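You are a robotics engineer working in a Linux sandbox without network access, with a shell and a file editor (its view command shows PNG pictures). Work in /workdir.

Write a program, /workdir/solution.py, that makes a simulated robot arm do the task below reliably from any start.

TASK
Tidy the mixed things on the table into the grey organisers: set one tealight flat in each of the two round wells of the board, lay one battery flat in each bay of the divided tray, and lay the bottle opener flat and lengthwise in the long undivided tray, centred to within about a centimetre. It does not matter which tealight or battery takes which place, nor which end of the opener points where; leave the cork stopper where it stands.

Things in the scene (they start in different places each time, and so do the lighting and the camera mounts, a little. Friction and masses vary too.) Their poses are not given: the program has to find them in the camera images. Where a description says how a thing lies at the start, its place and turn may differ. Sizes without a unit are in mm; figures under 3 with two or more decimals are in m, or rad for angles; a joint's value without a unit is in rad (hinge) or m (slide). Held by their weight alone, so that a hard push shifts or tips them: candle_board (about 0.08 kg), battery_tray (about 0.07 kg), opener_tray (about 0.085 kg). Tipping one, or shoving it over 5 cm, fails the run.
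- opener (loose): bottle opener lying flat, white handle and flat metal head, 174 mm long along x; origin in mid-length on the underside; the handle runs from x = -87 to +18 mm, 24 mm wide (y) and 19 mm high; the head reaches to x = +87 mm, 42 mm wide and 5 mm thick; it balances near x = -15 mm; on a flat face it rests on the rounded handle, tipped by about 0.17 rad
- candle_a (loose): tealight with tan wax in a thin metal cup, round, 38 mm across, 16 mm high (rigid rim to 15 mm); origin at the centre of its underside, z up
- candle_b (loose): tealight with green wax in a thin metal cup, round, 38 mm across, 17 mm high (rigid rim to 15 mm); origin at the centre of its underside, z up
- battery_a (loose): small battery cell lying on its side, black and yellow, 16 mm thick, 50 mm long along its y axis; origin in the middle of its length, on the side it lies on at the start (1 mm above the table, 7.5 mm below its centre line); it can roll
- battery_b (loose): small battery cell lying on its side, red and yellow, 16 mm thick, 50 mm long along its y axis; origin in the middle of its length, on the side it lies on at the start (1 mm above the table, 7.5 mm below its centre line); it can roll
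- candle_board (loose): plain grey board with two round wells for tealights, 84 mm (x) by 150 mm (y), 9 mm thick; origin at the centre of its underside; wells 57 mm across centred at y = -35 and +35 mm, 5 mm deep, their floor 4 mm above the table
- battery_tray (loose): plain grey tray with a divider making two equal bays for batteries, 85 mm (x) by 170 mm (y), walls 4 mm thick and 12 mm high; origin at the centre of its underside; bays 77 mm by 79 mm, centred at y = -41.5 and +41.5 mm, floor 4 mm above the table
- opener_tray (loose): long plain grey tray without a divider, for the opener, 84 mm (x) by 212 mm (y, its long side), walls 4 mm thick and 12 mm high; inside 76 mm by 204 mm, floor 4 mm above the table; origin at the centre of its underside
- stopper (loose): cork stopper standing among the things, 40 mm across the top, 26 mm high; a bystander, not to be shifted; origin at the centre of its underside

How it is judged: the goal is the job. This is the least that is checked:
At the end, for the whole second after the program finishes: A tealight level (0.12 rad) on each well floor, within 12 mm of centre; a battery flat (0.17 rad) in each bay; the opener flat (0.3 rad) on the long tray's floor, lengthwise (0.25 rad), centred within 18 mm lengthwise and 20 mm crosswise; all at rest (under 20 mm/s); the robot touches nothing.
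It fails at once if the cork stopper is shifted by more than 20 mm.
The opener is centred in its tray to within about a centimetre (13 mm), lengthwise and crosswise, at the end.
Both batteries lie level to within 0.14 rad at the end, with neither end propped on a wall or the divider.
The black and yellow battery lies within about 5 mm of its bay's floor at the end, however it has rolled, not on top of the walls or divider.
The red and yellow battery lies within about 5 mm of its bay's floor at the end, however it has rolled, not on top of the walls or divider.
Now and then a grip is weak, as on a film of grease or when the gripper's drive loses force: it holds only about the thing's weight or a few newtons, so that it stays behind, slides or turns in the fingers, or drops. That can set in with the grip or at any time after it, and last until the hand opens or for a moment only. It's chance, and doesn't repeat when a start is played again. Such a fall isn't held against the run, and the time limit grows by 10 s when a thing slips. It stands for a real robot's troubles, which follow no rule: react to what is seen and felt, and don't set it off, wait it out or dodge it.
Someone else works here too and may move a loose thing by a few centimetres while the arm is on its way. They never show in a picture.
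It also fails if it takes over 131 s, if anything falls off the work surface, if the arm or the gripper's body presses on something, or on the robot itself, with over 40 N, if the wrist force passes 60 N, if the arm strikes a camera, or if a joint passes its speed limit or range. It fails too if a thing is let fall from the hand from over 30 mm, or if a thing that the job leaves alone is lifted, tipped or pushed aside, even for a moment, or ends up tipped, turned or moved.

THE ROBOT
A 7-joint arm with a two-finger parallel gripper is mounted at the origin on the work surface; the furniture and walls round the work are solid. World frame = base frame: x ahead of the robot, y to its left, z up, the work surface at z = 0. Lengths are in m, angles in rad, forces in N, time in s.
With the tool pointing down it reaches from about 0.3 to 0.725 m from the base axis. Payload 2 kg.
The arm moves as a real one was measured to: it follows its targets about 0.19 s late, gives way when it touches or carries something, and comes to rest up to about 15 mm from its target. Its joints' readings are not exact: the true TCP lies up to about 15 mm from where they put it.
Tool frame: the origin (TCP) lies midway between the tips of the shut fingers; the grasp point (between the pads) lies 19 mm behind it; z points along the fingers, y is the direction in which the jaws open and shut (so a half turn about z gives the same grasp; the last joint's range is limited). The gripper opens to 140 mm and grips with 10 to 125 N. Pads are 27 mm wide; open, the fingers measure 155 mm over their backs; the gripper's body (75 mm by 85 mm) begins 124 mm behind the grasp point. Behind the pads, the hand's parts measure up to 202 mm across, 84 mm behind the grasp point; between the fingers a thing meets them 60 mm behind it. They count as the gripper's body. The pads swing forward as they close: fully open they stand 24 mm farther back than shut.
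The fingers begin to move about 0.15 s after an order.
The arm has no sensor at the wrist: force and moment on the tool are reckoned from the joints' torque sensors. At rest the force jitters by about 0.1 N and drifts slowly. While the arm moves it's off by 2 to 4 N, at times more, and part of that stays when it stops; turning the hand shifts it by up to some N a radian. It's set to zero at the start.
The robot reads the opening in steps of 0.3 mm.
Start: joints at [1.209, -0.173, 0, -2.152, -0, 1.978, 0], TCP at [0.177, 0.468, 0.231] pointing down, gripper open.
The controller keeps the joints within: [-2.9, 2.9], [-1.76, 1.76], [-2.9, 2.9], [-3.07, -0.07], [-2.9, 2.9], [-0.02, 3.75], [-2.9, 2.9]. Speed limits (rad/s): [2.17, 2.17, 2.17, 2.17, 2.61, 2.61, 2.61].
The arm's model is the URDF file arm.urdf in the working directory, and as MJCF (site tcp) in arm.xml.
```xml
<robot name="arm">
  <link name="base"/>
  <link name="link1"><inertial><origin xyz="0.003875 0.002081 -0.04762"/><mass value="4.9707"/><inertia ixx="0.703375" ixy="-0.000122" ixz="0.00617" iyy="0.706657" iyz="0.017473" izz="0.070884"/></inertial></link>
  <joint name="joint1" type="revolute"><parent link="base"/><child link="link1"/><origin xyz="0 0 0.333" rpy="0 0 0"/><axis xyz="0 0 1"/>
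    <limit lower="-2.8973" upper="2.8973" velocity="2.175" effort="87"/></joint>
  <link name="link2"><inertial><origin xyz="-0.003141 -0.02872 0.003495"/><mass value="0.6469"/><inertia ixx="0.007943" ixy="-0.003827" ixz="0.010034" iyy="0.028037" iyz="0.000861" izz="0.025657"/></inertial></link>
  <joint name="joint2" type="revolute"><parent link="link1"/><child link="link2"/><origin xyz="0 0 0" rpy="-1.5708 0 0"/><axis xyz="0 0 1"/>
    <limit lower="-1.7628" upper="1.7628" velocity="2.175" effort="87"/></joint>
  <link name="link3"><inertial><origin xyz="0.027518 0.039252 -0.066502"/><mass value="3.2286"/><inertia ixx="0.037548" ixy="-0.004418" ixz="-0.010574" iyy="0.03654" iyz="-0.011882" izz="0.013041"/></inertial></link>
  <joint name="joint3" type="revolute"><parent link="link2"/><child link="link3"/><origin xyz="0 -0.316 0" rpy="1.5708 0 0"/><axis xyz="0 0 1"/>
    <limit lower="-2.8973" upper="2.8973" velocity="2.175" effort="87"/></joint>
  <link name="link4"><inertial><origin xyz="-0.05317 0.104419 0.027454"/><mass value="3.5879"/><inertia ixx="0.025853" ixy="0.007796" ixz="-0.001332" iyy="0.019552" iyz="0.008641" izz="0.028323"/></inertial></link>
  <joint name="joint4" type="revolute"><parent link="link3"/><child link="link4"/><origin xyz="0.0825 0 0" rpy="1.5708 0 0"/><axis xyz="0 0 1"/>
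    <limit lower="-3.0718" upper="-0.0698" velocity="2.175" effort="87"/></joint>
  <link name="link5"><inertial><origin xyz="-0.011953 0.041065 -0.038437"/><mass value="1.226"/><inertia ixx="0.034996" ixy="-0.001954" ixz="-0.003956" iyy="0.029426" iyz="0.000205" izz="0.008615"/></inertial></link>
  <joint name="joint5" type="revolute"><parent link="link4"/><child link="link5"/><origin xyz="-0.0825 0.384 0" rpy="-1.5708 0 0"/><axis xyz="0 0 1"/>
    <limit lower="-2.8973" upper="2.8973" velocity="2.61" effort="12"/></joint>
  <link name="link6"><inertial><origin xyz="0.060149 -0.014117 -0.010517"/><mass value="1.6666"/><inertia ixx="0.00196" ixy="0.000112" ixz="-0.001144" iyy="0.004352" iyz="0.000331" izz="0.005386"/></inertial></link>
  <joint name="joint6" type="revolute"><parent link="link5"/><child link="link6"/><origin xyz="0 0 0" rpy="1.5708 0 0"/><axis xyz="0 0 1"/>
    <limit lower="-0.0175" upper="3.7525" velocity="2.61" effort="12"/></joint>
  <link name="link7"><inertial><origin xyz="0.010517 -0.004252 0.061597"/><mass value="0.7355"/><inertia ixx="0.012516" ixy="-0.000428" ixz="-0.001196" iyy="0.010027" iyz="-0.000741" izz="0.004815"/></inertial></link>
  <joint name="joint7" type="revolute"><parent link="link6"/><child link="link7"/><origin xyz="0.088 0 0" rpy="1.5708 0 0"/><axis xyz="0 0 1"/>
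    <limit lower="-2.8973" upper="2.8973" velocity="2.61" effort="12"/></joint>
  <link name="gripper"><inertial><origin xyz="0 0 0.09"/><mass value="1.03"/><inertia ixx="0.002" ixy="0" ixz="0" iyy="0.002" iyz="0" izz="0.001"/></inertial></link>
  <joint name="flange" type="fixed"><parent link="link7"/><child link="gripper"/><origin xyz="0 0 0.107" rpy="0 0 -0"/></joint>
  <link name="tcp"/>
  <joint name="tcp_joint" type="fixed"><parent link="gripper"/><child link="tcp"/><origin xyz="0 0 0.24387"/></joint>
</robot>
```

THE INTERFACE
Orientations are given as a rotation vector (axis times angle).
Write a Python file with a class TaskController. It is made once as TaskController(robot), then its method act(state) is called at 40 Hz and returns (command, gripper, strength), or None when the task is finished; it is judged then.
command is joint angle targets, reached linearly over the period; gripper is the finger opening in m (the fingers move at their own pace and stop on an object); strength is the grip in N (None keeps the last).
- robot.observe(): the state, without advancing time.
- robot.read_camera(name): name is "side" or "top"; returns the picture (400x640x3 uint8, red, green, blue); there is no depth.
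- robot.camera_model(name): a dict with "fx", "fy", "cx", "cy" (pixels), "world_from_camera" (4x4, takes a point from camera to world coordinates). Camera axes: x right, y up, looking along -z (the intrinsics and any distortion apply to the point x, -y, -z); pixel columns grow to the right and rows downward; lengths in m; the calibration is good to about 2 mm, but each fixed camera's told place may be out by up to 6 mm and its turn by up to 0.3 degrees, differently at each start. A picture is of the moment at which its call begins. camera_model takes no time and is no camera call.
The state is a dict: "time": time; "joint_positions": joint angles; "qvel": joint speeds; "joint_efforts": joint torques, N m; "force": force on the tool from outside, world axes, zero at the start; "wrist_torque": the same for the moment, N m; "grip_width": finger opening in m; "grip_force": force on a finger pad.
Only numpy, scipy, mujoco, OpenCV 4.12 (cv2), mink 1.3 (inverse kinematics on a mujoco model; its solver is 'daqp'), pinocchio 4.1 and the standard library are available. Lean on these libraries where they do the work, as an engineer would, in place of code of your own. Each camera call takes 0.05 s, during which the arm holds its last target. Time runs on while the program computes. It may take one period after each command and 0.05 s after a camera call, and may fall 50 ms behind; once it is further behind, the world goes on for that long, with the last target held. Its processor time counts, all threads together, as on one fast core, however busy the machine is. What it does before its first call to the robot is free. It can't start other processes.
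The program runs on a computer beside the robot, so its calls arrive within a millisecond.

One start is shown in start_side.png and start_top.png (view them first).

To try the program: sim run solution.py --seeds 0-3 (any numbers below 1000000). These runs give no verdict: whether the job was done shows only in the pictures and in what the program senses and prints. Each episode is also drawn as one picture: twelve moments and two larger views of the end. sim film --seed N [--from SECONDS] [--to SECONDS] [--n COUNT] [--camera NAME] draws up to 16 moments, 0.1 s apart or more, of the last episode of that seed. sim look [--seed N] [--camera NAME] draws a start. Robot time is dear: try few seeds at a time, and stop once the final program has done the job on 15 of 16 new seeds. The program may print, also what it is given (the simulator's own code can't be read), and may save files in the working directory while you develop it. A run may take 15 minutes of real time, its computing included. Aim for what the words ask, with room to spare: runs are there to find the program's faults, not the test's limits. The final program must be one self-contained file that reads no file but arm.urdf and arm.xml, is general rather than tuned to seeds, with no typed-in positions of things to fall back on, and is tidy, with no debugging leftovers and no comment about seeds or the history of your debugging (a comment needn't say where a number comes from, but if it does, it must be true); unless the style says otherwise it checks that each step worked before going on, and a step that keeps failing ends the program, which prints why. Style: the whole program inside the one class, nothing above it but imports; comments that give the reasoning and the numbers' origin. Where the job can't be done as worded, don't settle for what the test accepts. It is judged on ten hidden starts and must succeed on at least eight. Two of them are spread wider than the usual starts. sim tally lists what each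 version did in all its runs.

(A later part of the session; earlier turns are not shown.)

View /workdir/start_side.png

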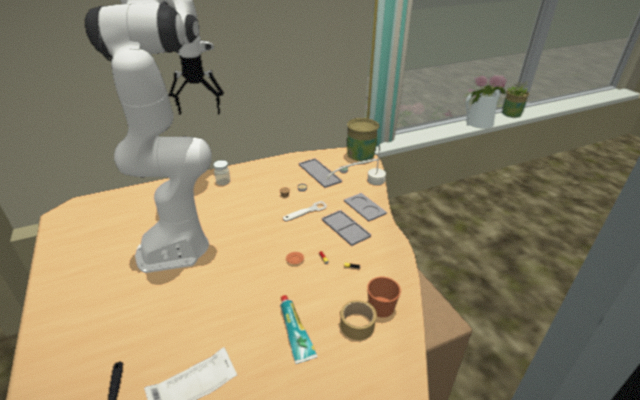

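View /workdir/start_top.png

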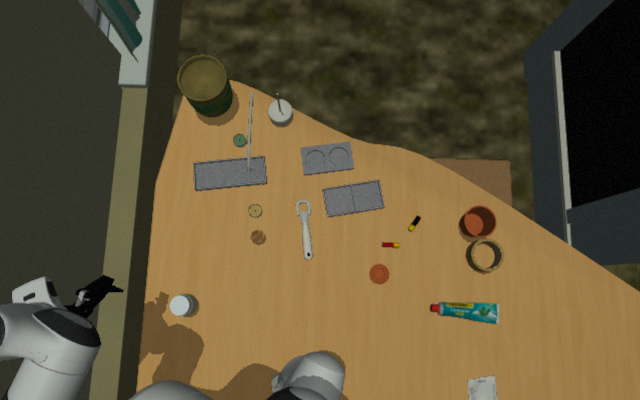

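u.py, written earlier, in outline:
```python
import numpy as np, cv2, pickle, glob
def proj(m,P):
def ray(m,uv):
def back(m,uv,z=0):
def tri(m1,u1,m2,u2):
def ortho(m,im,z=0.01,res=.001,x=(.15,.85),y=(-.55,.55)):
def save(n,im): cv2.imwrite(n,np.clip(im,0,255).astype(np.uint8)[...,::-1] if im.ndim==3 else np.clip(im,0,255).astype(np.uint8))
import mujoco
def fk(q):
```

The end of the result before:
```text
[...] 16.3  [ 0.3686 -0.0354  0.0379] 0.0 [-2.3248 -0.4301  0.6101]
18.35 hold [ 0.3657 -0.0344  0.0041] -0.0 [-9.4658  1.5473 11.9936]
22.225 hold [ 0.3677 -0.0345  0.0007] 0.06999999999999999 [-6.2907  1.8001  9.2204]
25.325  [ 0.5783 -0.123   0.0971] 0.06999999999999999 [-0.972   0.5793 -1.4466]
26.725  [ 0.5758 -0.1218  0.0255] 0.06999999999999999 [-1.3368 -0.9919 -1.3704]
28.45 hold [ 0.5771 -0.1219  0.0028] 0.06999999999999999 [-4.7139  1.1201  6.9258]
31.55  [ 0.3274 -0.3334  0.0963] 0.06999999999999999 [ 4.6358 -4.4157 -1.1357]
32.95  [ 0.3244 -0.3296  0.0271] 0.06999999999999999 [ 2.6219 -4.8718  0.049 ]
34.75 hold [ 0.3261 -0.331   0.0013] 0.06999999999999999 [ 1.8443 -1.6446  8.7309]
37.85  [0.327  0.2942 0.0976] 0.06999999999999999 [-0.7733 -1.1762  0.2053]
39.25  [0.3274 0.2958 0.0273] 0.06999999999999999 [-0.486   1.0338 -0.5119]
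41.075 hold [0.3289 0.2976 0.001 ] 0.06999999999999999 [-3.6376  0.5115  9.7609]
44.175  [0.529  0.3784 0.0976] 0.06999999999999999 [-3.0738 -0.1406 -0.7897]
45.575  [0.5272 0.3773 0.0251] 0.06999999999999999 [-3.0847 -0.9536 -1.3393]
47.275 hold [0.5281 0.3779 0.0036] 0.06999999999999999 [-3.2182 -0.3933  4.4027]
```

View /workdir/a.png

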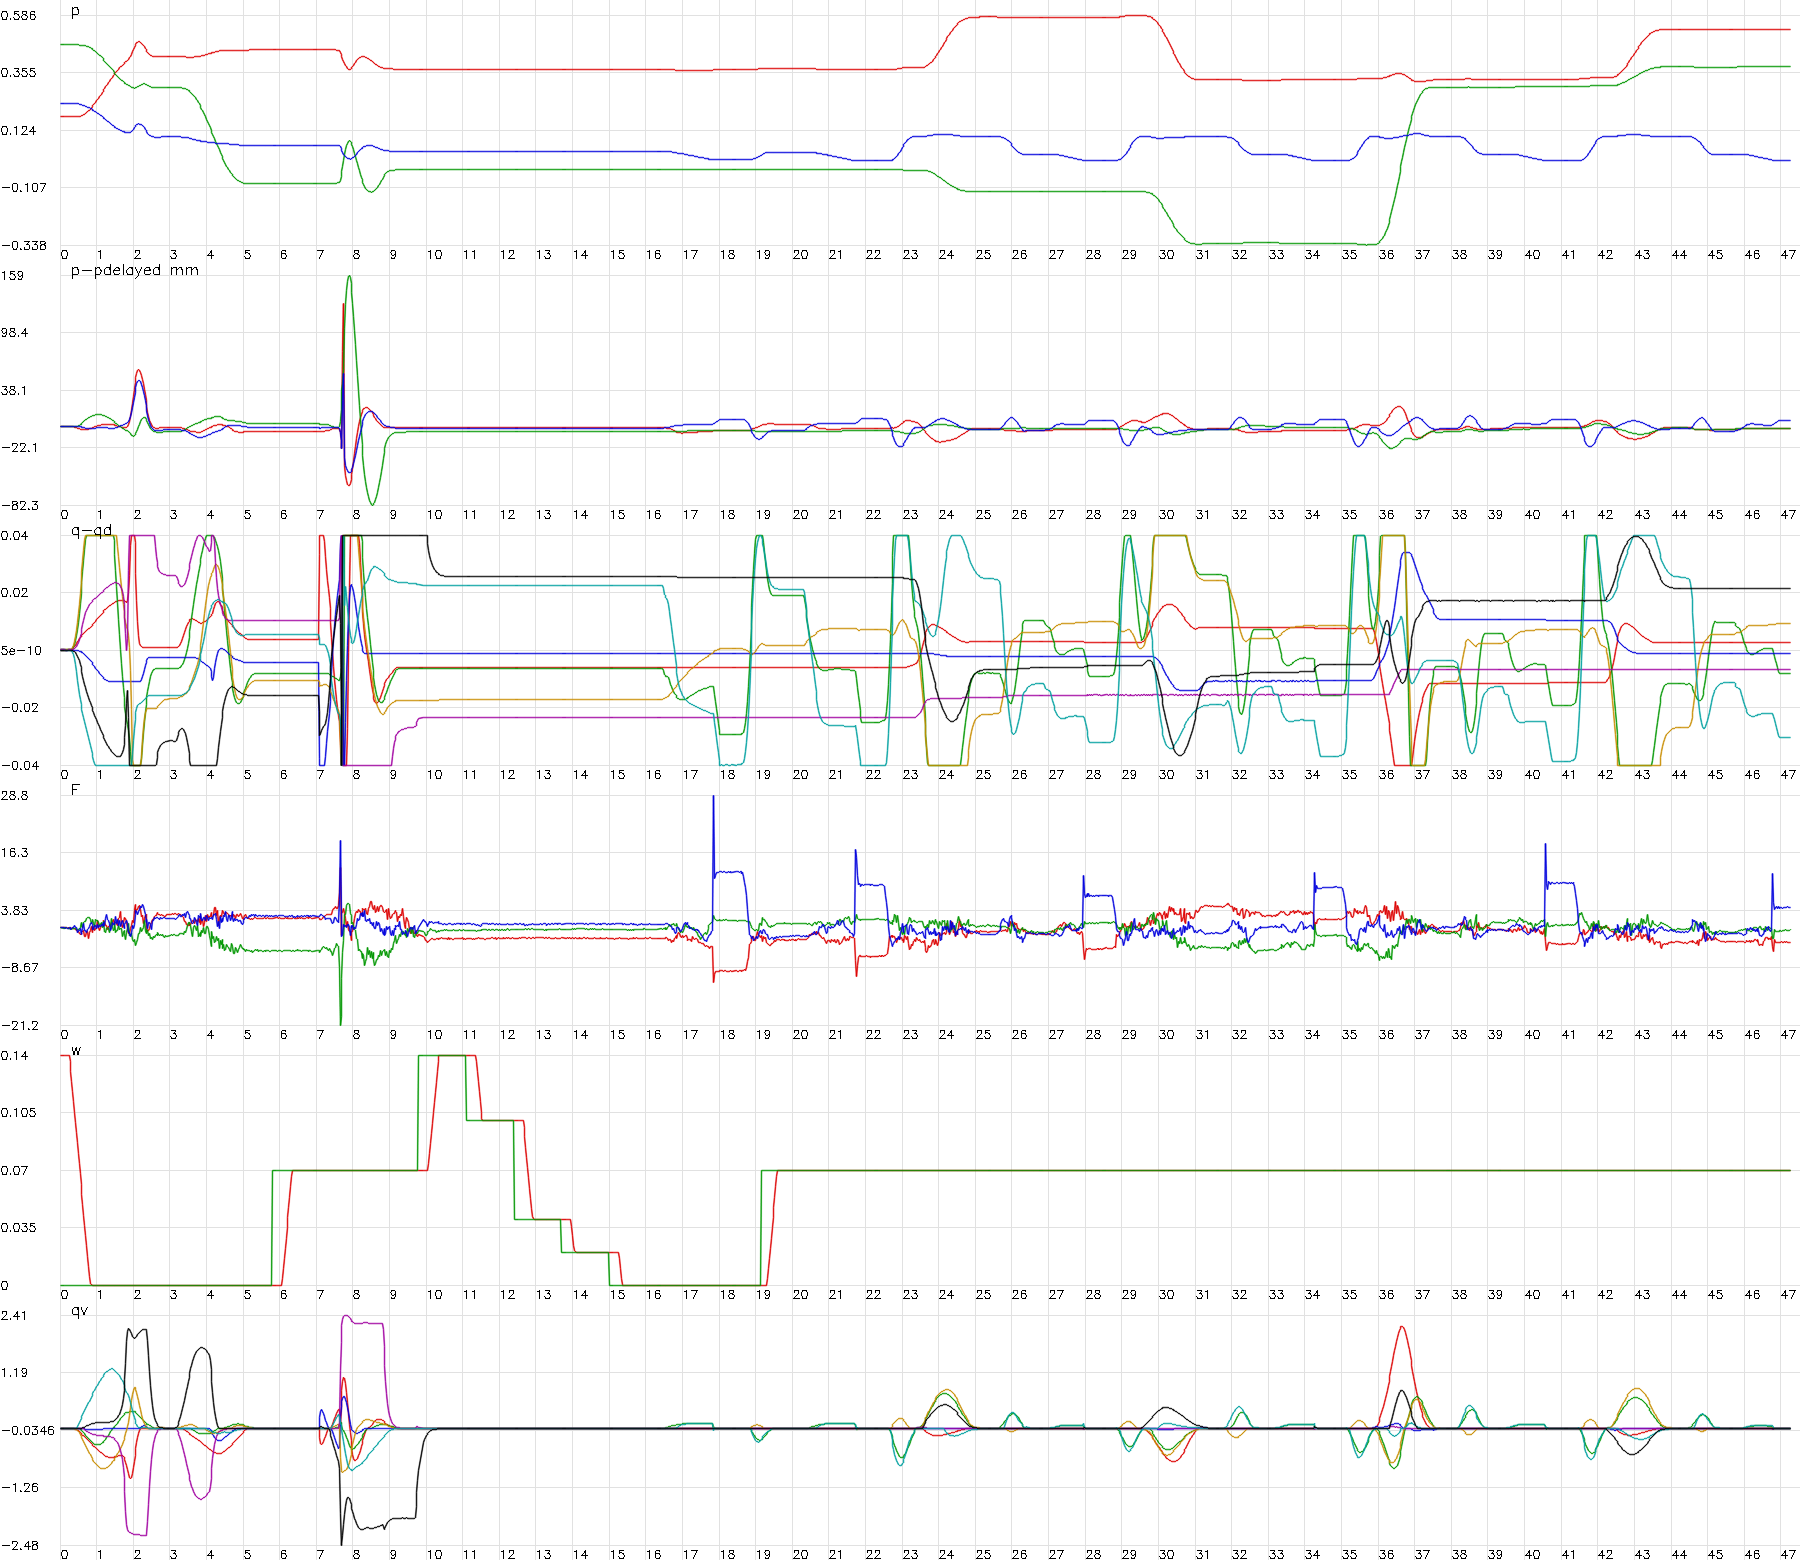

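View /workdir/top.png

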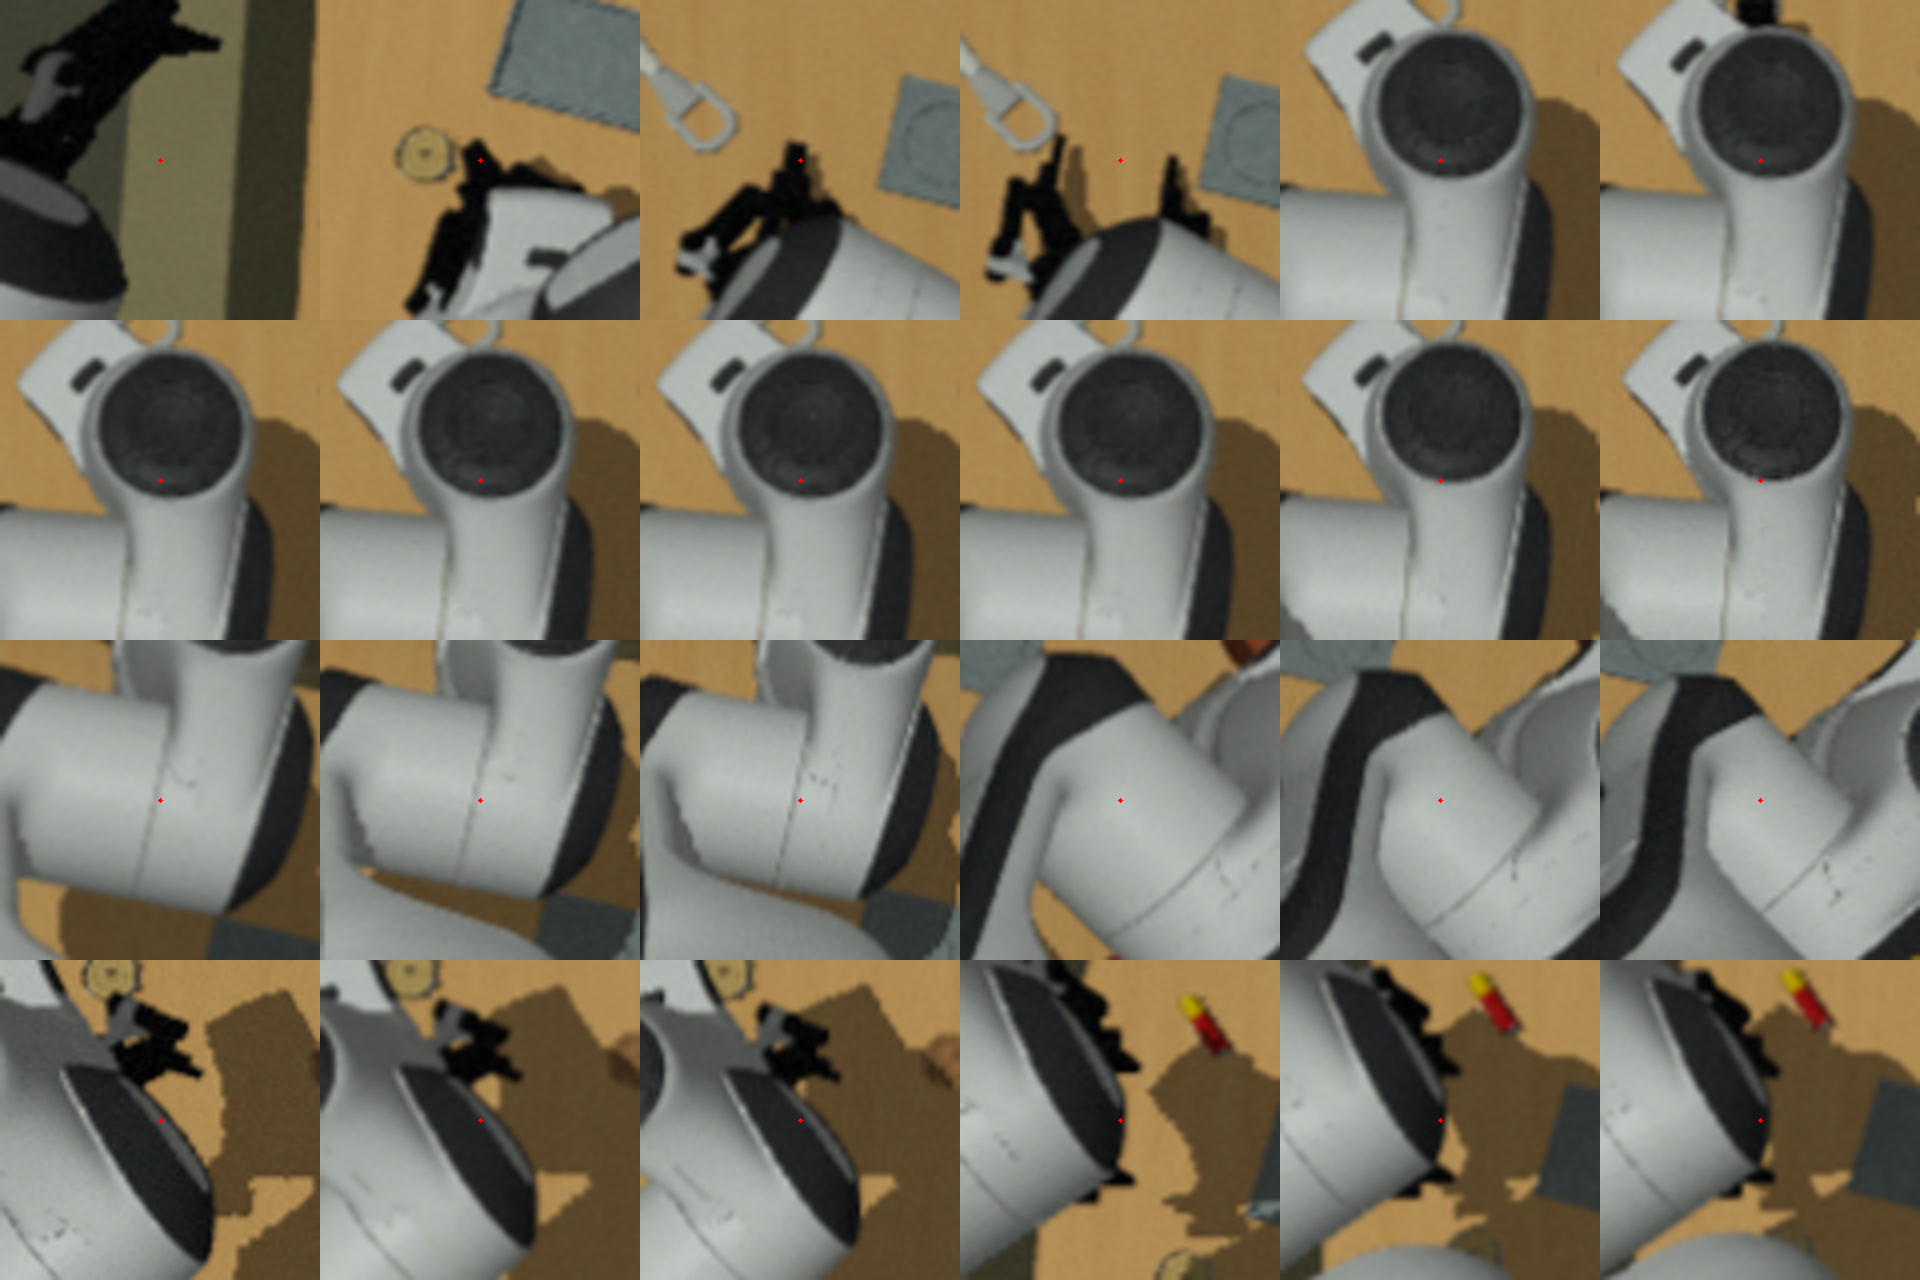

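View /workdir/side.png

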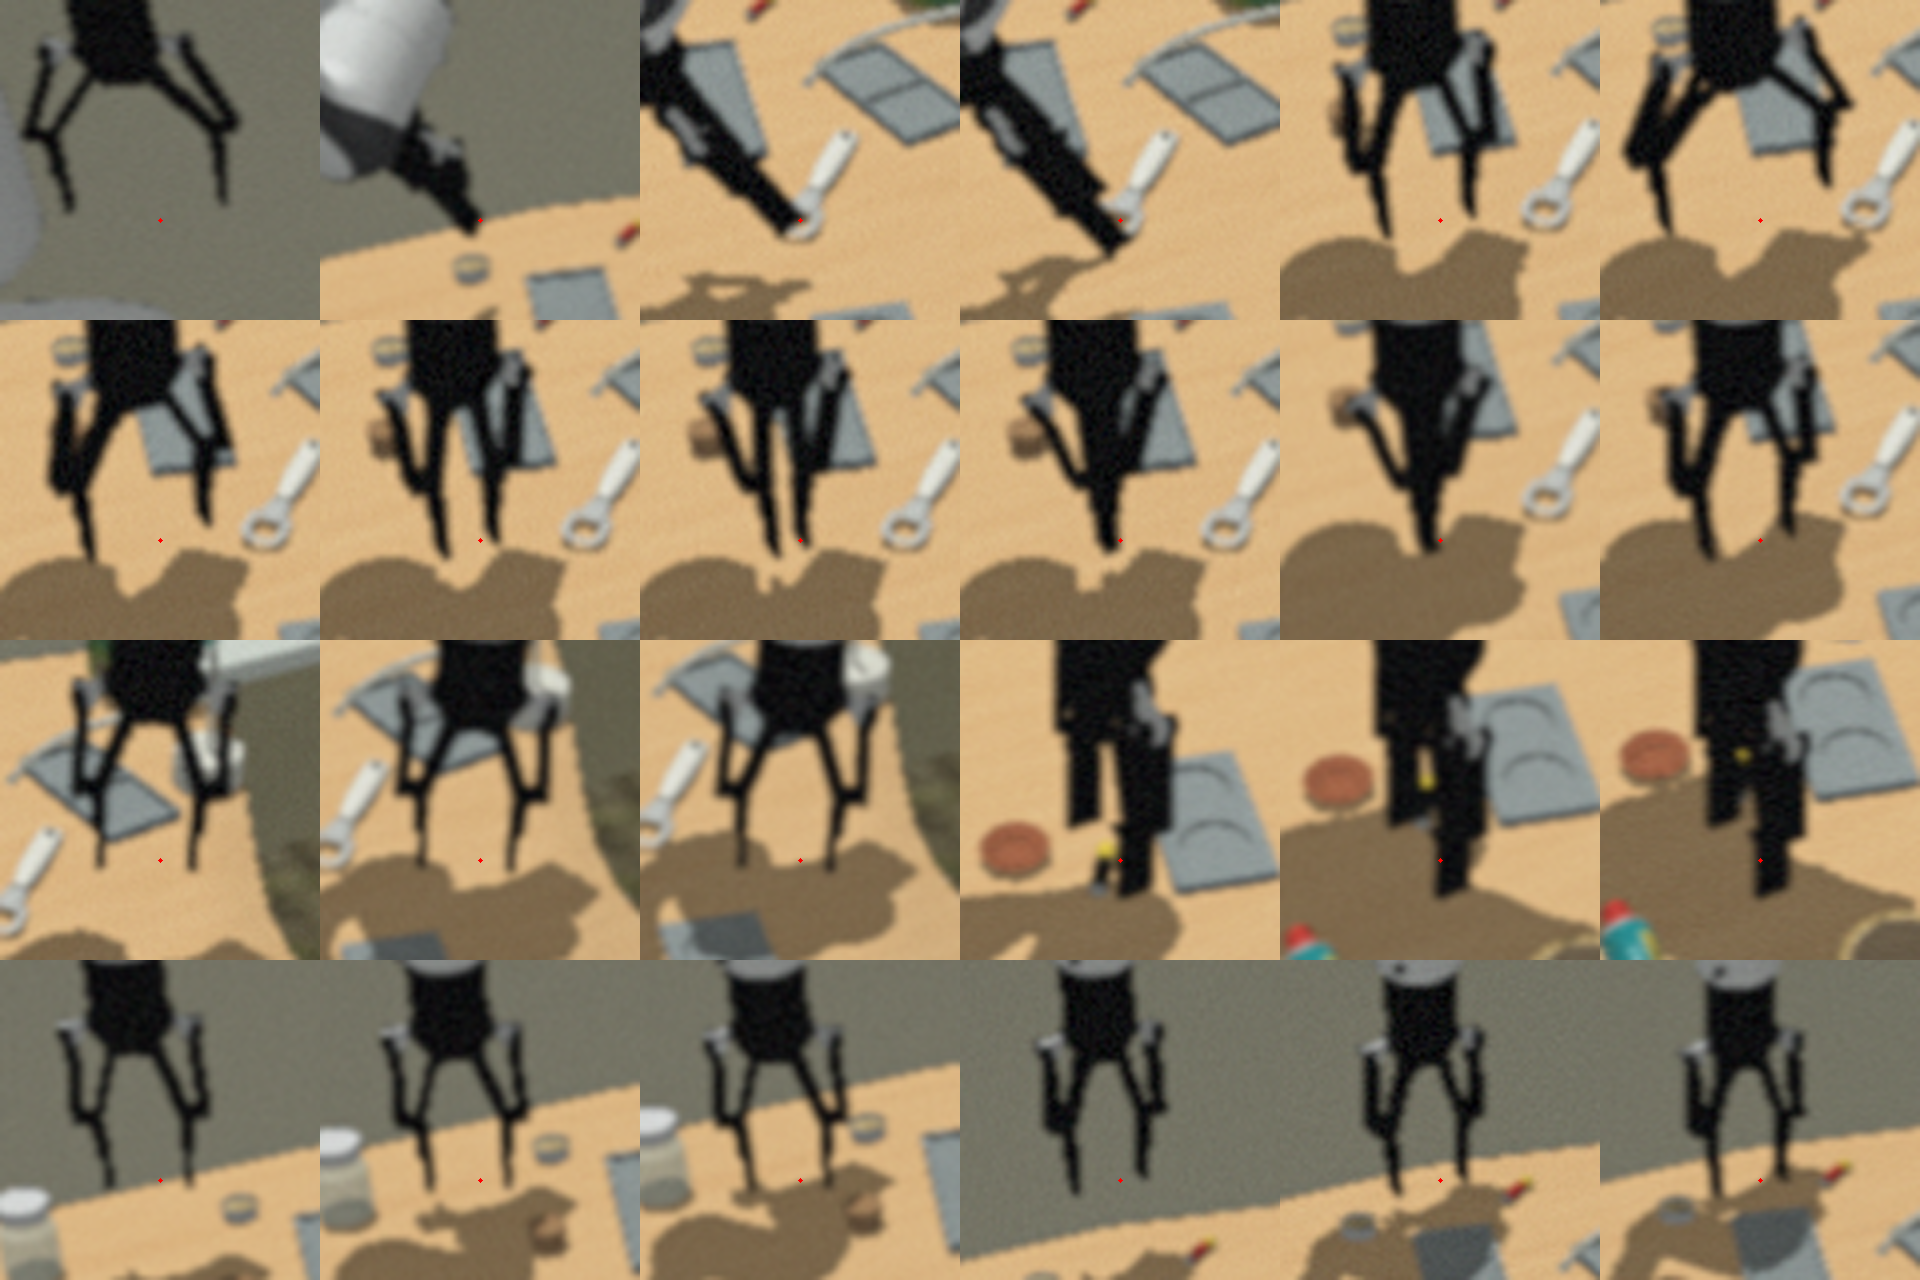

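```bash
cd /workdir; cat > ident.py <<'E'
from u import *
d=pickle.load(open('data/p1.pkl','rb'));L=d['log']
t=np.array([l[0]['time'] for l in L]);q=np.array([l[0]['joint_positions'] for l in L]);qc=np.array([l[1] for l in L]);v=np.array([l[0]['qvel'] for l in L])
a=np.gradient(v,t,axis=0)
for tau in (0.025,.0375,.05,.075,.1):
  qd=np.array([np.interp(t-tau,t,qc[:,k]) for k in range(7)]).T
  A=[];b=[]
  for i in range(len(t)):
    if not(t[i]>10.5 or .2<t[i]<1.6 or 3<t[i]<6):continue
    D.qpos[:]=q[i];D.qvel[:]=0;D.qacc[:]=0;mujoco.mj_inverse(M,D);g=D.qfrc_inverse.copy()
    D.qvel[:]=v[i];D.qacc[:]=a[i];mujoco.mj_inverse(M,D);tq=D.qfrc_inverse-g
    if D.site_xpos[0][2]<.008:continue
    jp=np.zeros((3,7));jr=jp.copy();mujoco.mj_jacBody(M,D,jp,jr,M.body('gripper').id)
    e=qd[i]-q[i]
    X=np.c_[np.diag(e),-np.diag(v[i]),-np.diag(np.sign(v[i])),jp.T@jp@e,jr.T@jr@e,-jp.T@jp@v[i],-jr.T@jr@v[i],np.eye(7)]
    k=abs(v[i])>.02;A.append(X[k]);b.append(tq[k])
  A=np.vstack(A);b=np.hstack(b)
  x0=np.r_[40,30,50,25,35,25,10]
  fix=[21];fr=[i for i in range(A.shape[1]) if i not in fix]
  x=np.linalg.lstsq(np.c_[A[:,fr],-b],-A[:,21]*400,rcond=None)[0]
  print(tau,np.std(np.c_[A[:,fr],-b]@x+A[:,21]*400));print(x[:21].reshape(3,7).round(2),x[21:].round(2))
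E
python3 ident.py
cat > gfit.py <<'E'
from u import *
from scipy.optimize import least_squares
import itertools
d=pickle.load(open('data/p1.pkl','rb'));m=d['side_m']
def parts(w,p):
    s=(w/2-5)/100;c=np.sqrt(1-s*s);bk=100*(.99875-c);out=[]
    def prism(pts,hw):
        for sg in(1,-1): out.append(np.array([(x,sg*y,-z) for y,z in pts for x in(-hw,hw)])*1e-3)
    def bar(a,b,t,hw):
        a=np.array(a);b=np.array(b);n=(b-a)[::-1]*[1,-1]/np.linalg.norm(b-a)*t/2;prism([a+n,a-n,b+n,b-n],hw)
    y=w/2
    prism([(y,bk),(y+7.5,bk),(y,bk+65),(y+7.5,bk+65)],13.5)
    prism([(y+7,bk+p[0]),(y+p[1],bk+p[0]),(y+7,bk+p[2]),(y+p[1],bk+p[2])],p[3])
    A=np.array([y+p[4],bk+p[5]]);B=np.array([y+p[6],bk+p[7]]);l=np.array([-100*s,100*c])
    bar(A,A+l,p[8],p[9]);bar(B,B+l*.75,p[10],p[11]);bar(A,B,p[12],p[13])
    prism([(0,p[14]),(p[15],p[14]),(p[16],p[17]),(p[16],220),(0,220)],p[18])
    return out
p0=np.array([30,13,75,10, 17,76,35,78, 9,17,10,13,10,13, 143,25,42,165,35.])
S=6
def render(polys,o,sig):
    im=np.zeros((72*S,72*S),np.uint8)
    for P in polys: cv2.fillConvexPoly(im,cv2.convexHull((((P-o+.5)*S-.5)*16).astype(np.int32)),255,8,4)
    return cv2.GaussianBlur(cv2.resize(im.astype(np.float32)/255,(72,72),interpolation=cv2.INTER_AREA),(0,0),sig)
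V=[]
for i,k in enumerate(d['pics']):
    if i in(1,2,3):continue
    P,R=fk(k['st']['joint_positions']);o=np.round(proj(m,P-R[:,2]*.08)).astype(int)-36
    im=k['side'][o[1]:o[1]+72,o[0]:o[0]+72].astype(np.float32).mean(2)
    blk=np.percentile(im,3)
    bg=cv2.dilate(cv2.GaussianBlur(im,(0,0),.5),np.ones((5,5)));bg=np.maximum(bg,60)
    al=np.clip((bg-im)/(bg-blk),0,1)
    near=cv2.dilate((im<blk+35).astype(np.uint8),np.ones((5,5)))
    al*=near
    mask=np.zeros((72,72));mask[int(proj(m,P-R[:,2]*.15)[1]-o[1]):]=1
    V.append(dict(P=P,R=R,o=o,al=al,w=k['st']['grip_width']*1e3,mask=mask,sh=np.array([-3.,0]),i=i,q=k['st']['joint_positions']))
def res(v,p,sh): return ((render([proj(m,v['P']+X@v['R'].T)+sh for X in parts(v['w'],p)],v['o'],.7)-v['al'])*v['mask']).ravel()
def gn(f,x,h,n,lam=0):
    for _ in range(n):
        r=f(x);J=np.array([(f(x+e*h)-f(x-e*h))/2/h for e in np.eye(len(x))]).T
        x=x-np.linalg.solve(J.T@J+lam*np.eye(len(x)),J.T@r)
    return x
p=p0
for it in range(14):
    for v in V:v['sh']=gn(lambda s:res(v,p,s),v['sh'],.33,3)
    # joint step with shifts eliminated
    H=0;g=0
    for v in V:
        r=res(v,p,v['sh']);Js=np.array([(res(v,p,v['sh']+e/3)-res(v,p,v['sh']-e/3))*1.5 for e in np.eye(2)]).T
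        J=np.array([(res(v,p+e,v['sh'])-res(v,p-e,v['sh']))/2 for e in np.eye(len(p))]).T
        J=J-Js@np.linalg.lstsq(Js,J,rcond=None)[0];H=H+J.T@J;g=g+J.T@r
    p=p-np.linalg.solve(H+.2*np.eye(len(p)),g+.02*(p-p0))
print(p.round(1),np.mean([np.sum(res(v,p,v['sh'])**2) for v in V]))
for v in V:print(v['i'],v['P'],round(v['w']),v['sh'].round(2),np.sum(res(v,p,v['sh'])**2).round(1))
r=[cv2.resize(np.hstack([v['al']*255,128+128*res(v,p,v['sh']).reshape(72,72)]),None,fx=3,fy=3) for v in V][:20]
save('a.png',np.vstack([np.hstack(r[i:i+4]) for i in range(0,20,4)]))
pickle.dump(V,open('data/V.pkl','wb'))
E
python3 gfit.py
```

View /workdir/a.png

```text
0.025 0.35164237026844153
[[-0.92 17.04 37.76 -2.61 13.12 17.95  2.88]
 [ 0.47  3.87  6.34  1.05  2.19  3.05  0.57]
 [ 0.8   1.04  1.51  0.37  0.4   0.32  0.16]] [ 6.26 61.91  1.18 -0.33  0.71 -0.92 -0.65 -0.04 -0.12  0.01  1.35]
0.0375 0.2913286118675635
[[ 3.9  18.33 38.78  1.15 15.09 18.77  3.47]
 [ 1.27  4.35  6.39  1.84  2.32  2.98  0.64]
 [ 0.75  1.01  1.27  0.44  0.45  0.36  0.2 ]] [ 7.94 57.63  1.41 -0.29  0.74 -0.74 -0.63 -0.05 -0.12  0.01  1.28]
0.05 0.23103625806170766
[[10.5  19.9  40.55  5.73 17.75 19.76  4.39]
 [ 2.27  4.9   6.53  2.74  2.51  2.91  0.76]
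 [ 0.71  0.98  1.02  0.52  0.51  0.4   0.24]] [ 9.85 53.2   1.65 -0.24  0.77 -0.56 -0.6  -0.06 -0.11  0.02  1.22]
0.075 0.13167809787134824
[[27.08 23.64 43.52 15.67 25.52 22.13  7.16]
 [ 4.28  5.98  6.47  4.47  3.04  2.72  1.06]
 [ 0.67  0.93  0.65  0.67  0.66  0.5   0.32]] [13.25 43.82  1.94 -0.17  0.83 -0.27 -0.53 -0.08 -0.1   0.04  1.08]
0.1 0.11133765601455334
[[50.58 27.54 43.78 24.38 38.89 24.69  9.74]
 [ 6.26  6.84  5.88  5.57  3.82  2.44  1.18]
 [ 0.68  0.87  0.39  0.79  0.88  0.59  0.39]] [15.29 34.34  1.89 -0.14  0.88 -0.06 -0.46 -0.07 -0.09  0.06  0.9 ]
[ 33.   11.3  72.1   7.1   6.9  65.4  33.5  76.9   9.4   9.7   4.   11.9   4.8  11.9 146.3  11.6  38.6 172.5  23.3] 61.30043495180319
0 [0.177  0.4676 0.2309] 140 [-1.87  0.4 ] 45.9
4 [ 0.3685 -0.0354  0.0379] 70 [-2.84 -0.04] 61.1
5 [ 0.3685 -0.0354  0.0379] 140 [-2.88  0.23] 54.6
6 [ 0.3685 -0.0354  0.0379] 100 [-2.9  -0.01] 59.6
7 [ 0.3685 -0.0354  0.0379] 40 [-2.88 -0.19] 58.7
8 [ 0.3686 -0.0354  0.0379] 20 [-2.87 -0.18] 65.1
9 [ 0.3686 -0.0354  0.0379] 0 [-2.73  0.12] 63.7
10 [ 0.3657 -0.0344  0.0041] 0 [-2.9  -0.12] 59.3
11 [ 0.3677 -0.0345  0.0007] 70 [-2.9  -0.09] 55.4
12 [ 0.5783 -0.123   0.0971] 70 [-2.88  0.33] 88.8
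13 [ 0.5758 -0.1218  0.0255] 70 [-3.01  0.05] 77.0
14 [ 0.5771 -0.1219  0.0028] 70 [-3.01  0.05] 75.0
15 [ 0.3274 -0.3334  0.0963] 70 [-2.51 -0.87] 94.1
16 [ 0.3244 -0.3296  0.0271] 70 [-2.76 -0.86] 67.3
17 [ 0.3261 -0.331   0.0013] 70 [-2.86 -0.86] 55.7
18 [0.327  0.2942 0.0976] 70 [-2.11  0.29] 60.9
19 [0.3274 0.2958 0.0273] 70 [-2.14  0.1 ] 62.7
20 [0.3289 0.2976 0.001 ] 70 [-2.19  0.06] 56.0
21 [0.529  0.3784 0.0976] 70 [-2.33  0.78] 45.2
22 [0.5272 0.3773 0.0251] 70 [-2.43  0.38] 38.3
23 [0.5281 0.3779 0.0036] 70 [-2.4   0.84] 42.7
```

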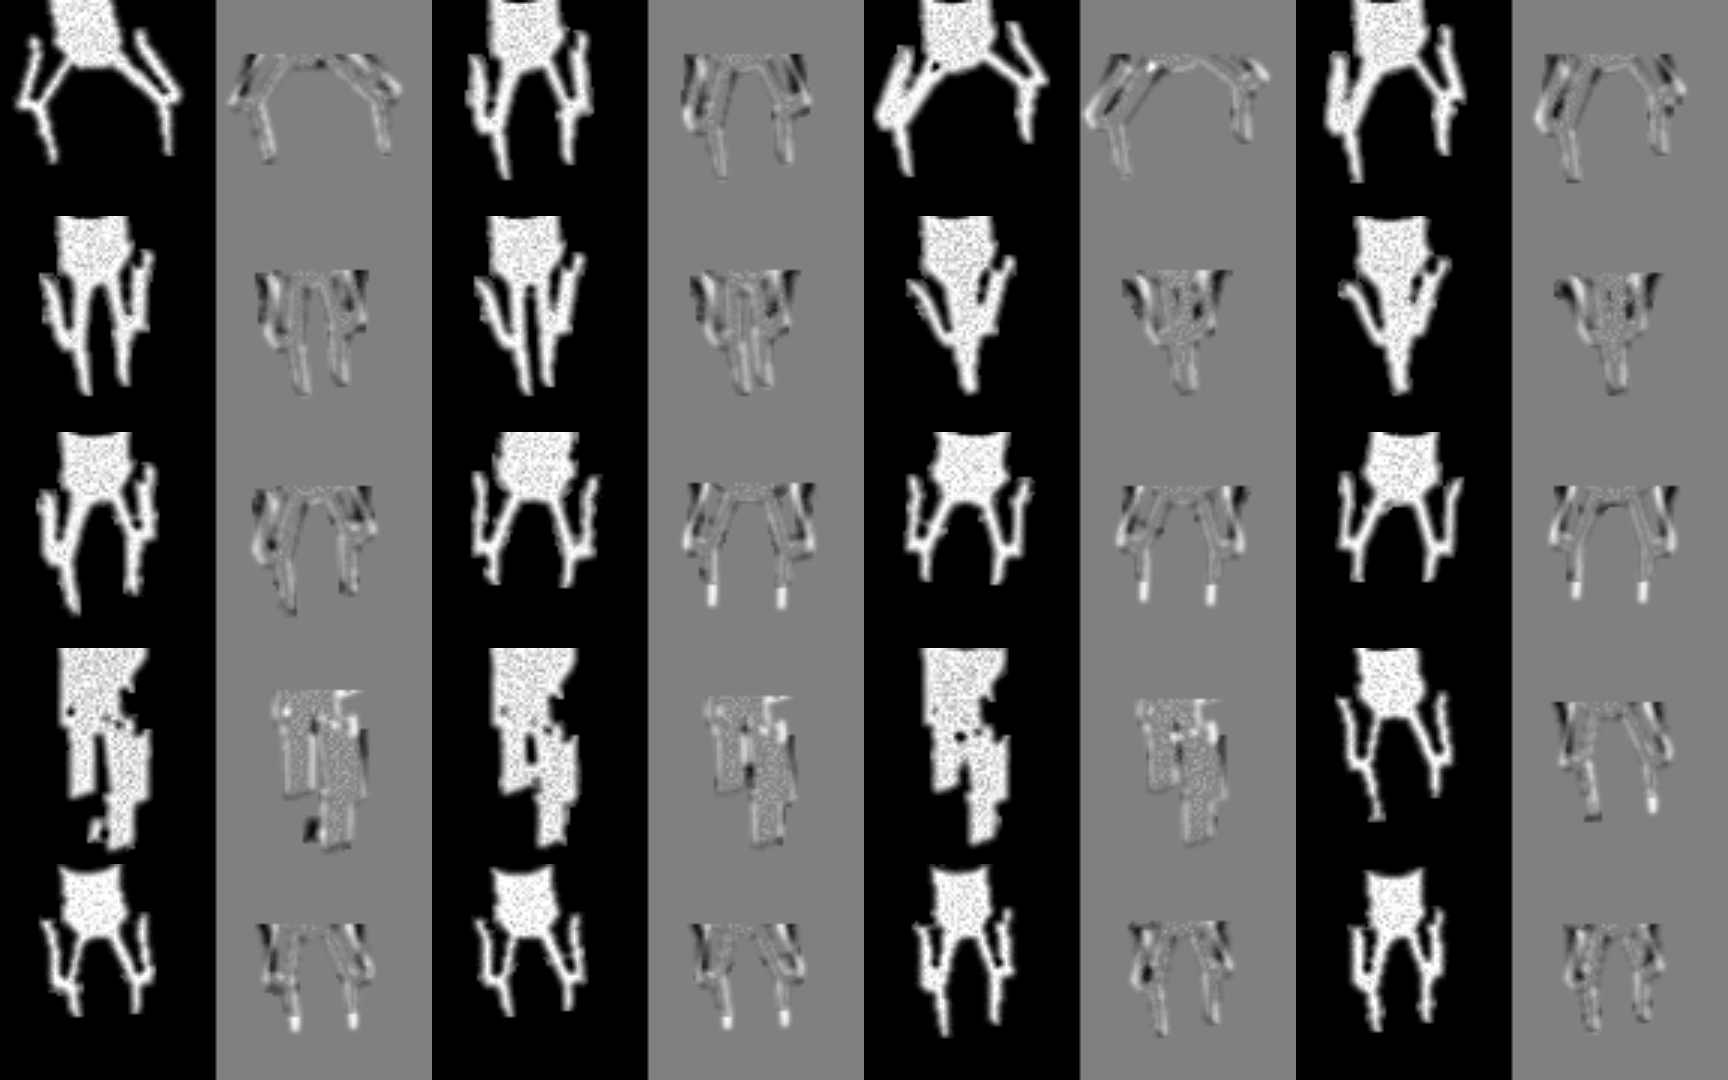

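```bash
cd /workdir; python3 - <<'E'
s=open('gfit.py').read()
s=s.replace("bar(B,B+l*.75,p[10],p[11])","bar(B,B+l*p[19]/100+np.array([c,s])*p[20],p[10],p[11])")
s=s.replace("p0=np.array([30,13,75,10, 17,76,35,78, 9,17,10,13,10,13, 143,25,42,165,35.])","p0=np.array([33,11.3,72,10, 9,68,27,72, 9,13,9,12,8,12, 146,14,40,172,28.,70,15])")
s=s.replace("    al*=near\n","")
s=s.replace("np.ones((5,5)));bg=np.maximum","np.ones((5,5)));bg=cv2.morphologyEx(cv2.GaussianBlur(im,(0,0),.7),cv2.MORPH_CLOSE,np.ones((21,21))) if 0 else bg;bg=np.maximum")
s=s.replace("v['o'],.7)","v['o'],SIG)").replace("S=6\n","S=6\nimport sys;SIG=float(sys.argv[1])\n")
s=s.replace("V.append(dict(","V.append(dict(im=im,blk=blk,")
s=s.replace("def res(v,p,sh): return ((render([proj(m,v['P']+X@v['R'].T)+sh for X in parts(v['w'],p)],v['o'],SIG)-v['al'])*v['mask']).ravel()",
"""def al(v,p,sh): return render([proj(m,v['P']+X@v['R'].T)+sh for X in parts(v['w'],p)],v['o'],SIG)
def setbg(v,p):
    a=al(v,p,v['sh']);fr=(cv2.dilate(a,np.ones((3,3)))<.12).astype(np.float32)
    G=lambda x:cv2.GaussianBlur(x,(0,0),1.2)+1e-3*cv2.GaussianBlur(x,(0,0),6)
    v['bg']=G(v['im']*fr)/(G(fr)+1e-12);v['blk']=np.median(v['im'][a>.97])
def res(v,p,sh):
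    a=al(v,p,sh);return (np.tanh((v['im']-(a*v['blk']+(1-a)*v['bg']))/50)*v['mask']).ravel()/2""")
s=s.replace("    for v in V:v['sh']=gn","    for v in V:setbg(v,p);v['sh']=gn").replace("R[:,2]*.15)","R[:,2]*.145)").replace("a.png","g%s.png'%SIG+'")
open('gfit.py','w').write(s)
E
export OMP_NUM_THREADS=1; for s in .65 .95; do python3 gfit.py $s | head -1 & done;  wait; python3 gfit.py .8
cat > asim.py <<'E'
from u import *
from scipy.spatial.transform import Rotation as Rot
m=mujoco.MjModel.from_xml_path('arm.xml');m.opt.gravity[:]=0;m.opt.timestep=.001
m.dof_frictionloss[:]=[.7,.9,.6,.75,.75,.55,.35];m.dof_solimp[:,:2]=.999;m.dof_solref[:,0]=.004
Kq=np.array([40,30,50,25,35,25,10.]);Dq=np.array([5,6.5,6,5,3.4,2.5,1.1]);Kx=np.r_[[400]*3,[15]*3];Dx=np.r_[[37]*3,[2]*3]
bias=np.array([0,.85,0,-.5,0,-.09,0])
def jac(q,body=False):
    fk(q);mujoco.mj_comPos(M,D);J=np.zeros((6,7))
    if body:mujoco.mj_jacBody(M,D,J[:3],J[3:],8)
    else:mujoco.mj_jacSite(M,D,J[:3],J[3:],0)
    return J
def ik(q,p,yaw):
    R=Rot.from_euler('ZYX',[yaw,0,np.pi]).as_matrix();q=q.copy()
    for _ in range(8):
        P,Q=fk(q);J=jac(q);J[:,2]=0;q+=np.linalg.pinv(J)@np.r_[p-P,Rot.from_matrix(R@Q.T).as_rotvec()]
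    return q
rng=np.random.default_rng(0);ref=[];marks=[];x=np.array([.3,.4,.1,1.]);q=ik(np.array([1.2,-.17,0,-2.15,0,1.98,0]),x[:3],x[3])
def mv(y,T,lin=False):
    global x,q
    n=int(T*40)
    for i in range(1,n+1):
        u=i/n;u=u if lin else u**3*(10-15*u+6*u*u);z=x+(y-x)*u;q=ik(q,z[:3],z[3]);ref.append(q)
    x=y.copy()
for k in range(10):
    r=rng.uniform(.38,.7);a=rng.uniform(-.8,.8);y=np.array([r*np.cos(a),r*np.sin(a),.08,rng.uniform(-1,1.5)])
    mv(y,1.8);y[2]=.04;mv(y,.5);mv(y,.5);a=len(ref)-1;y[2]=.012;mv(y,.7);y[2]=0;mv(y,.6,1);b=len(ref)-1;y[2]=.007;mv(y,.3);mv(y,.6);marks.append((a,b,len(ref)-1));y[2]=.08;mv(y,.6)
ref=np.array(ref);pr=np.array([fk(a)[0] for a in ref])
def run(kp,ki,ff,lag,fr=0,name=None):
    d=mujoco.MjData(m);d.qpos[:]=ref[0];I=np.zeros(7);cmd=[ref[0]]*5;E=[]
    for i in range(len(ref)):
        e=ref[max(0,i-lag)]-d.qpos;v=(ref[i]-ref[max(i-1,0)])*40
        I=np.clip(I+ki*np.clip(e,-.01,.01)/40,-.05,.05)
        J=jac(d.qpos,1);K=np.diag(Kq)+J.T@(Kx[:,None]*J);Dm=np.diag(Dq)+J.T@(Dx[:,None]*J)
        c=ref[i]+I+kp*e+np.linalg.solve(K,ff*Dm@v+fr*m.dof_frictionloss*np.tanh(v/.01))
        cmd.append(c);E.append(fk(d.qpos)[0]-pr[max(0,i-lag)])
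        for s in range(25):
            u=s/25-2.4;k=int(np.floor(u));u-=k;qc=cmd[k-2]*(1-u)+cmd[k-1]*u
            d.qfrc_applied[:]=K@(qc-d.qpos)-Dm@d.qvel-bias;mujoco.mj_step(m,d)
    E=np.array(E)*1e3;mk=np.array(marks)
    print(kp,ki,ff,lag,fr,'max',abs(E).max(0).round(1),'xy',np.linalg.norm(E[mk][...,:2],axis=2).max(0).round(1),'z',abs(E[mk][...,2]).max(0).round(1))
for a in [(0,0,0,8),(0,3,0,8),(.5,3,0,8),(1,4,0,8),(1,4,0,8,.8),(.5,3,0,8,.8),(0,0,1,4,1),(.5,2,1,4,.8),(.5,3,.9,4,.7),(1,4,.9,4,.7),(.7,4,.9,4,0),(.7,3,1.1,4,1.2)]:run(*a)
E
python3 asim.py
```

View /workdir/g0.8.png

```text
[ 35.9  11.4  71.9   7.    7.2  67.6  24.7  72.6   9.1  11.4   8.6  12.8   8.8   8.2 146.1  14.5  39.  171.8  19.2  77.7  19.5] 27.037374038403875
[ 34.9  11.4  71.9   6.8   7.2  67.4  24.6  72.6   9.1  11.5   8.5  12.7   8.8   8.5 146.6  14.5  38.6 171.6  20.4  75.2  18.9] 30.635802004739357
[ 35.7  11.4  72.    6.9   7.2  67.5  24.6  72.6   9.1  11.5   8.6  12.8   9.2   7.9 146.2  14.6  39.3 172.1  19.5  77.   19.4] 27.995060689262964
0 [0.177  0.4676 0.2309] 140 [-1.79  0.75] 15.4
4 [ 0.3685 -0.0354  0.0379] 70 [-2.66  0.54] 34.2
5 [ 0.3685 -0.0354  0.0379] 140 [-2.65  0.61] 30.6
6 [ 0.3685 -0.0354  0.0379] 100 [-2.69  0.45] 31.5
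7 [ 0.3685 -0.0354  0.0379] 40 [-2.69  0.42] 29.4
8 [ 0.3686 -0.0354  0.0379] 20 [-2.69  0.54] 32.9
9 [ 0.3686 -0.0354  0.0379] 0 [-2.73  0.45] 25.6
10 [ 0.3657 -0.0344  0.0041] 0 [-2.79  0.3 ] 23.0
11 [ 0.3677 -0.0345  0.0007] 70 [-2.71  0.39] 25.1
12 [ 0.5783 -0.123   0.0971] 70 [-2.89  1.09] 33.8
13 [ 0.5758 -0.1218  0.0255] 70 [-3.01  0.74] 30.0
14 [ 0.5771 -0.1219  0.0028] 70 [-3.03  0.77] 27.0
15 [ 0.3274 -0.3334  0.0963] 70 [-2.11 -0.52] 52.6
16 [ 0.3244 -0.3296  0.0271] 70 [-2.52 -0.49] 37.4
17 [ 0.3261 -0.331   0.0013] 70 [-2.73 -0.59] 29.9
18 [0.327  0.2942 0.0976] 70 [-2.03  0.89] 19.6
19 [0.3274 0.2958 0.0273] 70 [-2.1   0.73] 28.0
20 [0.3289 0.2976 0.001 ] 70 [-2.12  0.63] 28.6
21 [0.529  0.3784 0.0976] 70 [-2.18  1.13] 15.0
22 [0.5272 0.3773 0.0251] 70 [-2.34  1.02] 18.0
23 [0.5281 0.3779 0.0036] 70 [-2.27  1.06] 20.2
0 0 0 8 0 max [23.6 16.1 15.2] xy [4.2 2.1 1.9] z [4.3 7.9 0.8]
0 3 0 8 0 max [20.9 14.4 17.5] xy [3.5 1.9 5.1] z [5.8 0.8 5.4]
0.5 3 0 8 0 max [15.4  9.9 13. ] xy [3.6 1.5 5.1] z [5.1 3.2 2.8]
1 4 0 8 0 max [12.4  8.  14. ] xy [7.6 1.3 2.1] z [2.7 3.5 1.4]
1 4 0 8 0.8 max [12.3  8.4 12.8] xy [6.1 1.3 1.7] z [4.4 2.8 1.3]
0.5 3 0 8 0.8 max [15.3 10.3 11. ] xy [1.8 0.7 2.6] z [2.4 2.1 1.8]
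0 0 1 4 1 max [ 9.1 20.2 18.2] xy [3.  3.  3.2] z [0.5 3.3 4. ]
0.5 2 1 4 0.8 max [ 8.8 10.6 20.1] xy [4.5 1.2 2.1] z [4.4 3.  1.4]
0.5 3 0.9 4 0.7 max [ 9.6 13.5 21.3] xy [5.7 1.  1.6] z [4.7 3.5 0.4]
1 4 0.9 4 0.7 max [ 9.6 11.6 21.1] xy [3.3 0.6 1.9] z [8.7 2.1 2. ]
0.7 4 0.9 4 0 max [ 9.4 11.7 21.5] xy [7.2 1.3 2.1] z [6.3 4.  1.2]
0.7 3 1.1 4 1.2 max [ 9.8 13.6 21.5] xy [3.8 1.3 2.3] z [7.6 2.4 0.9]
```

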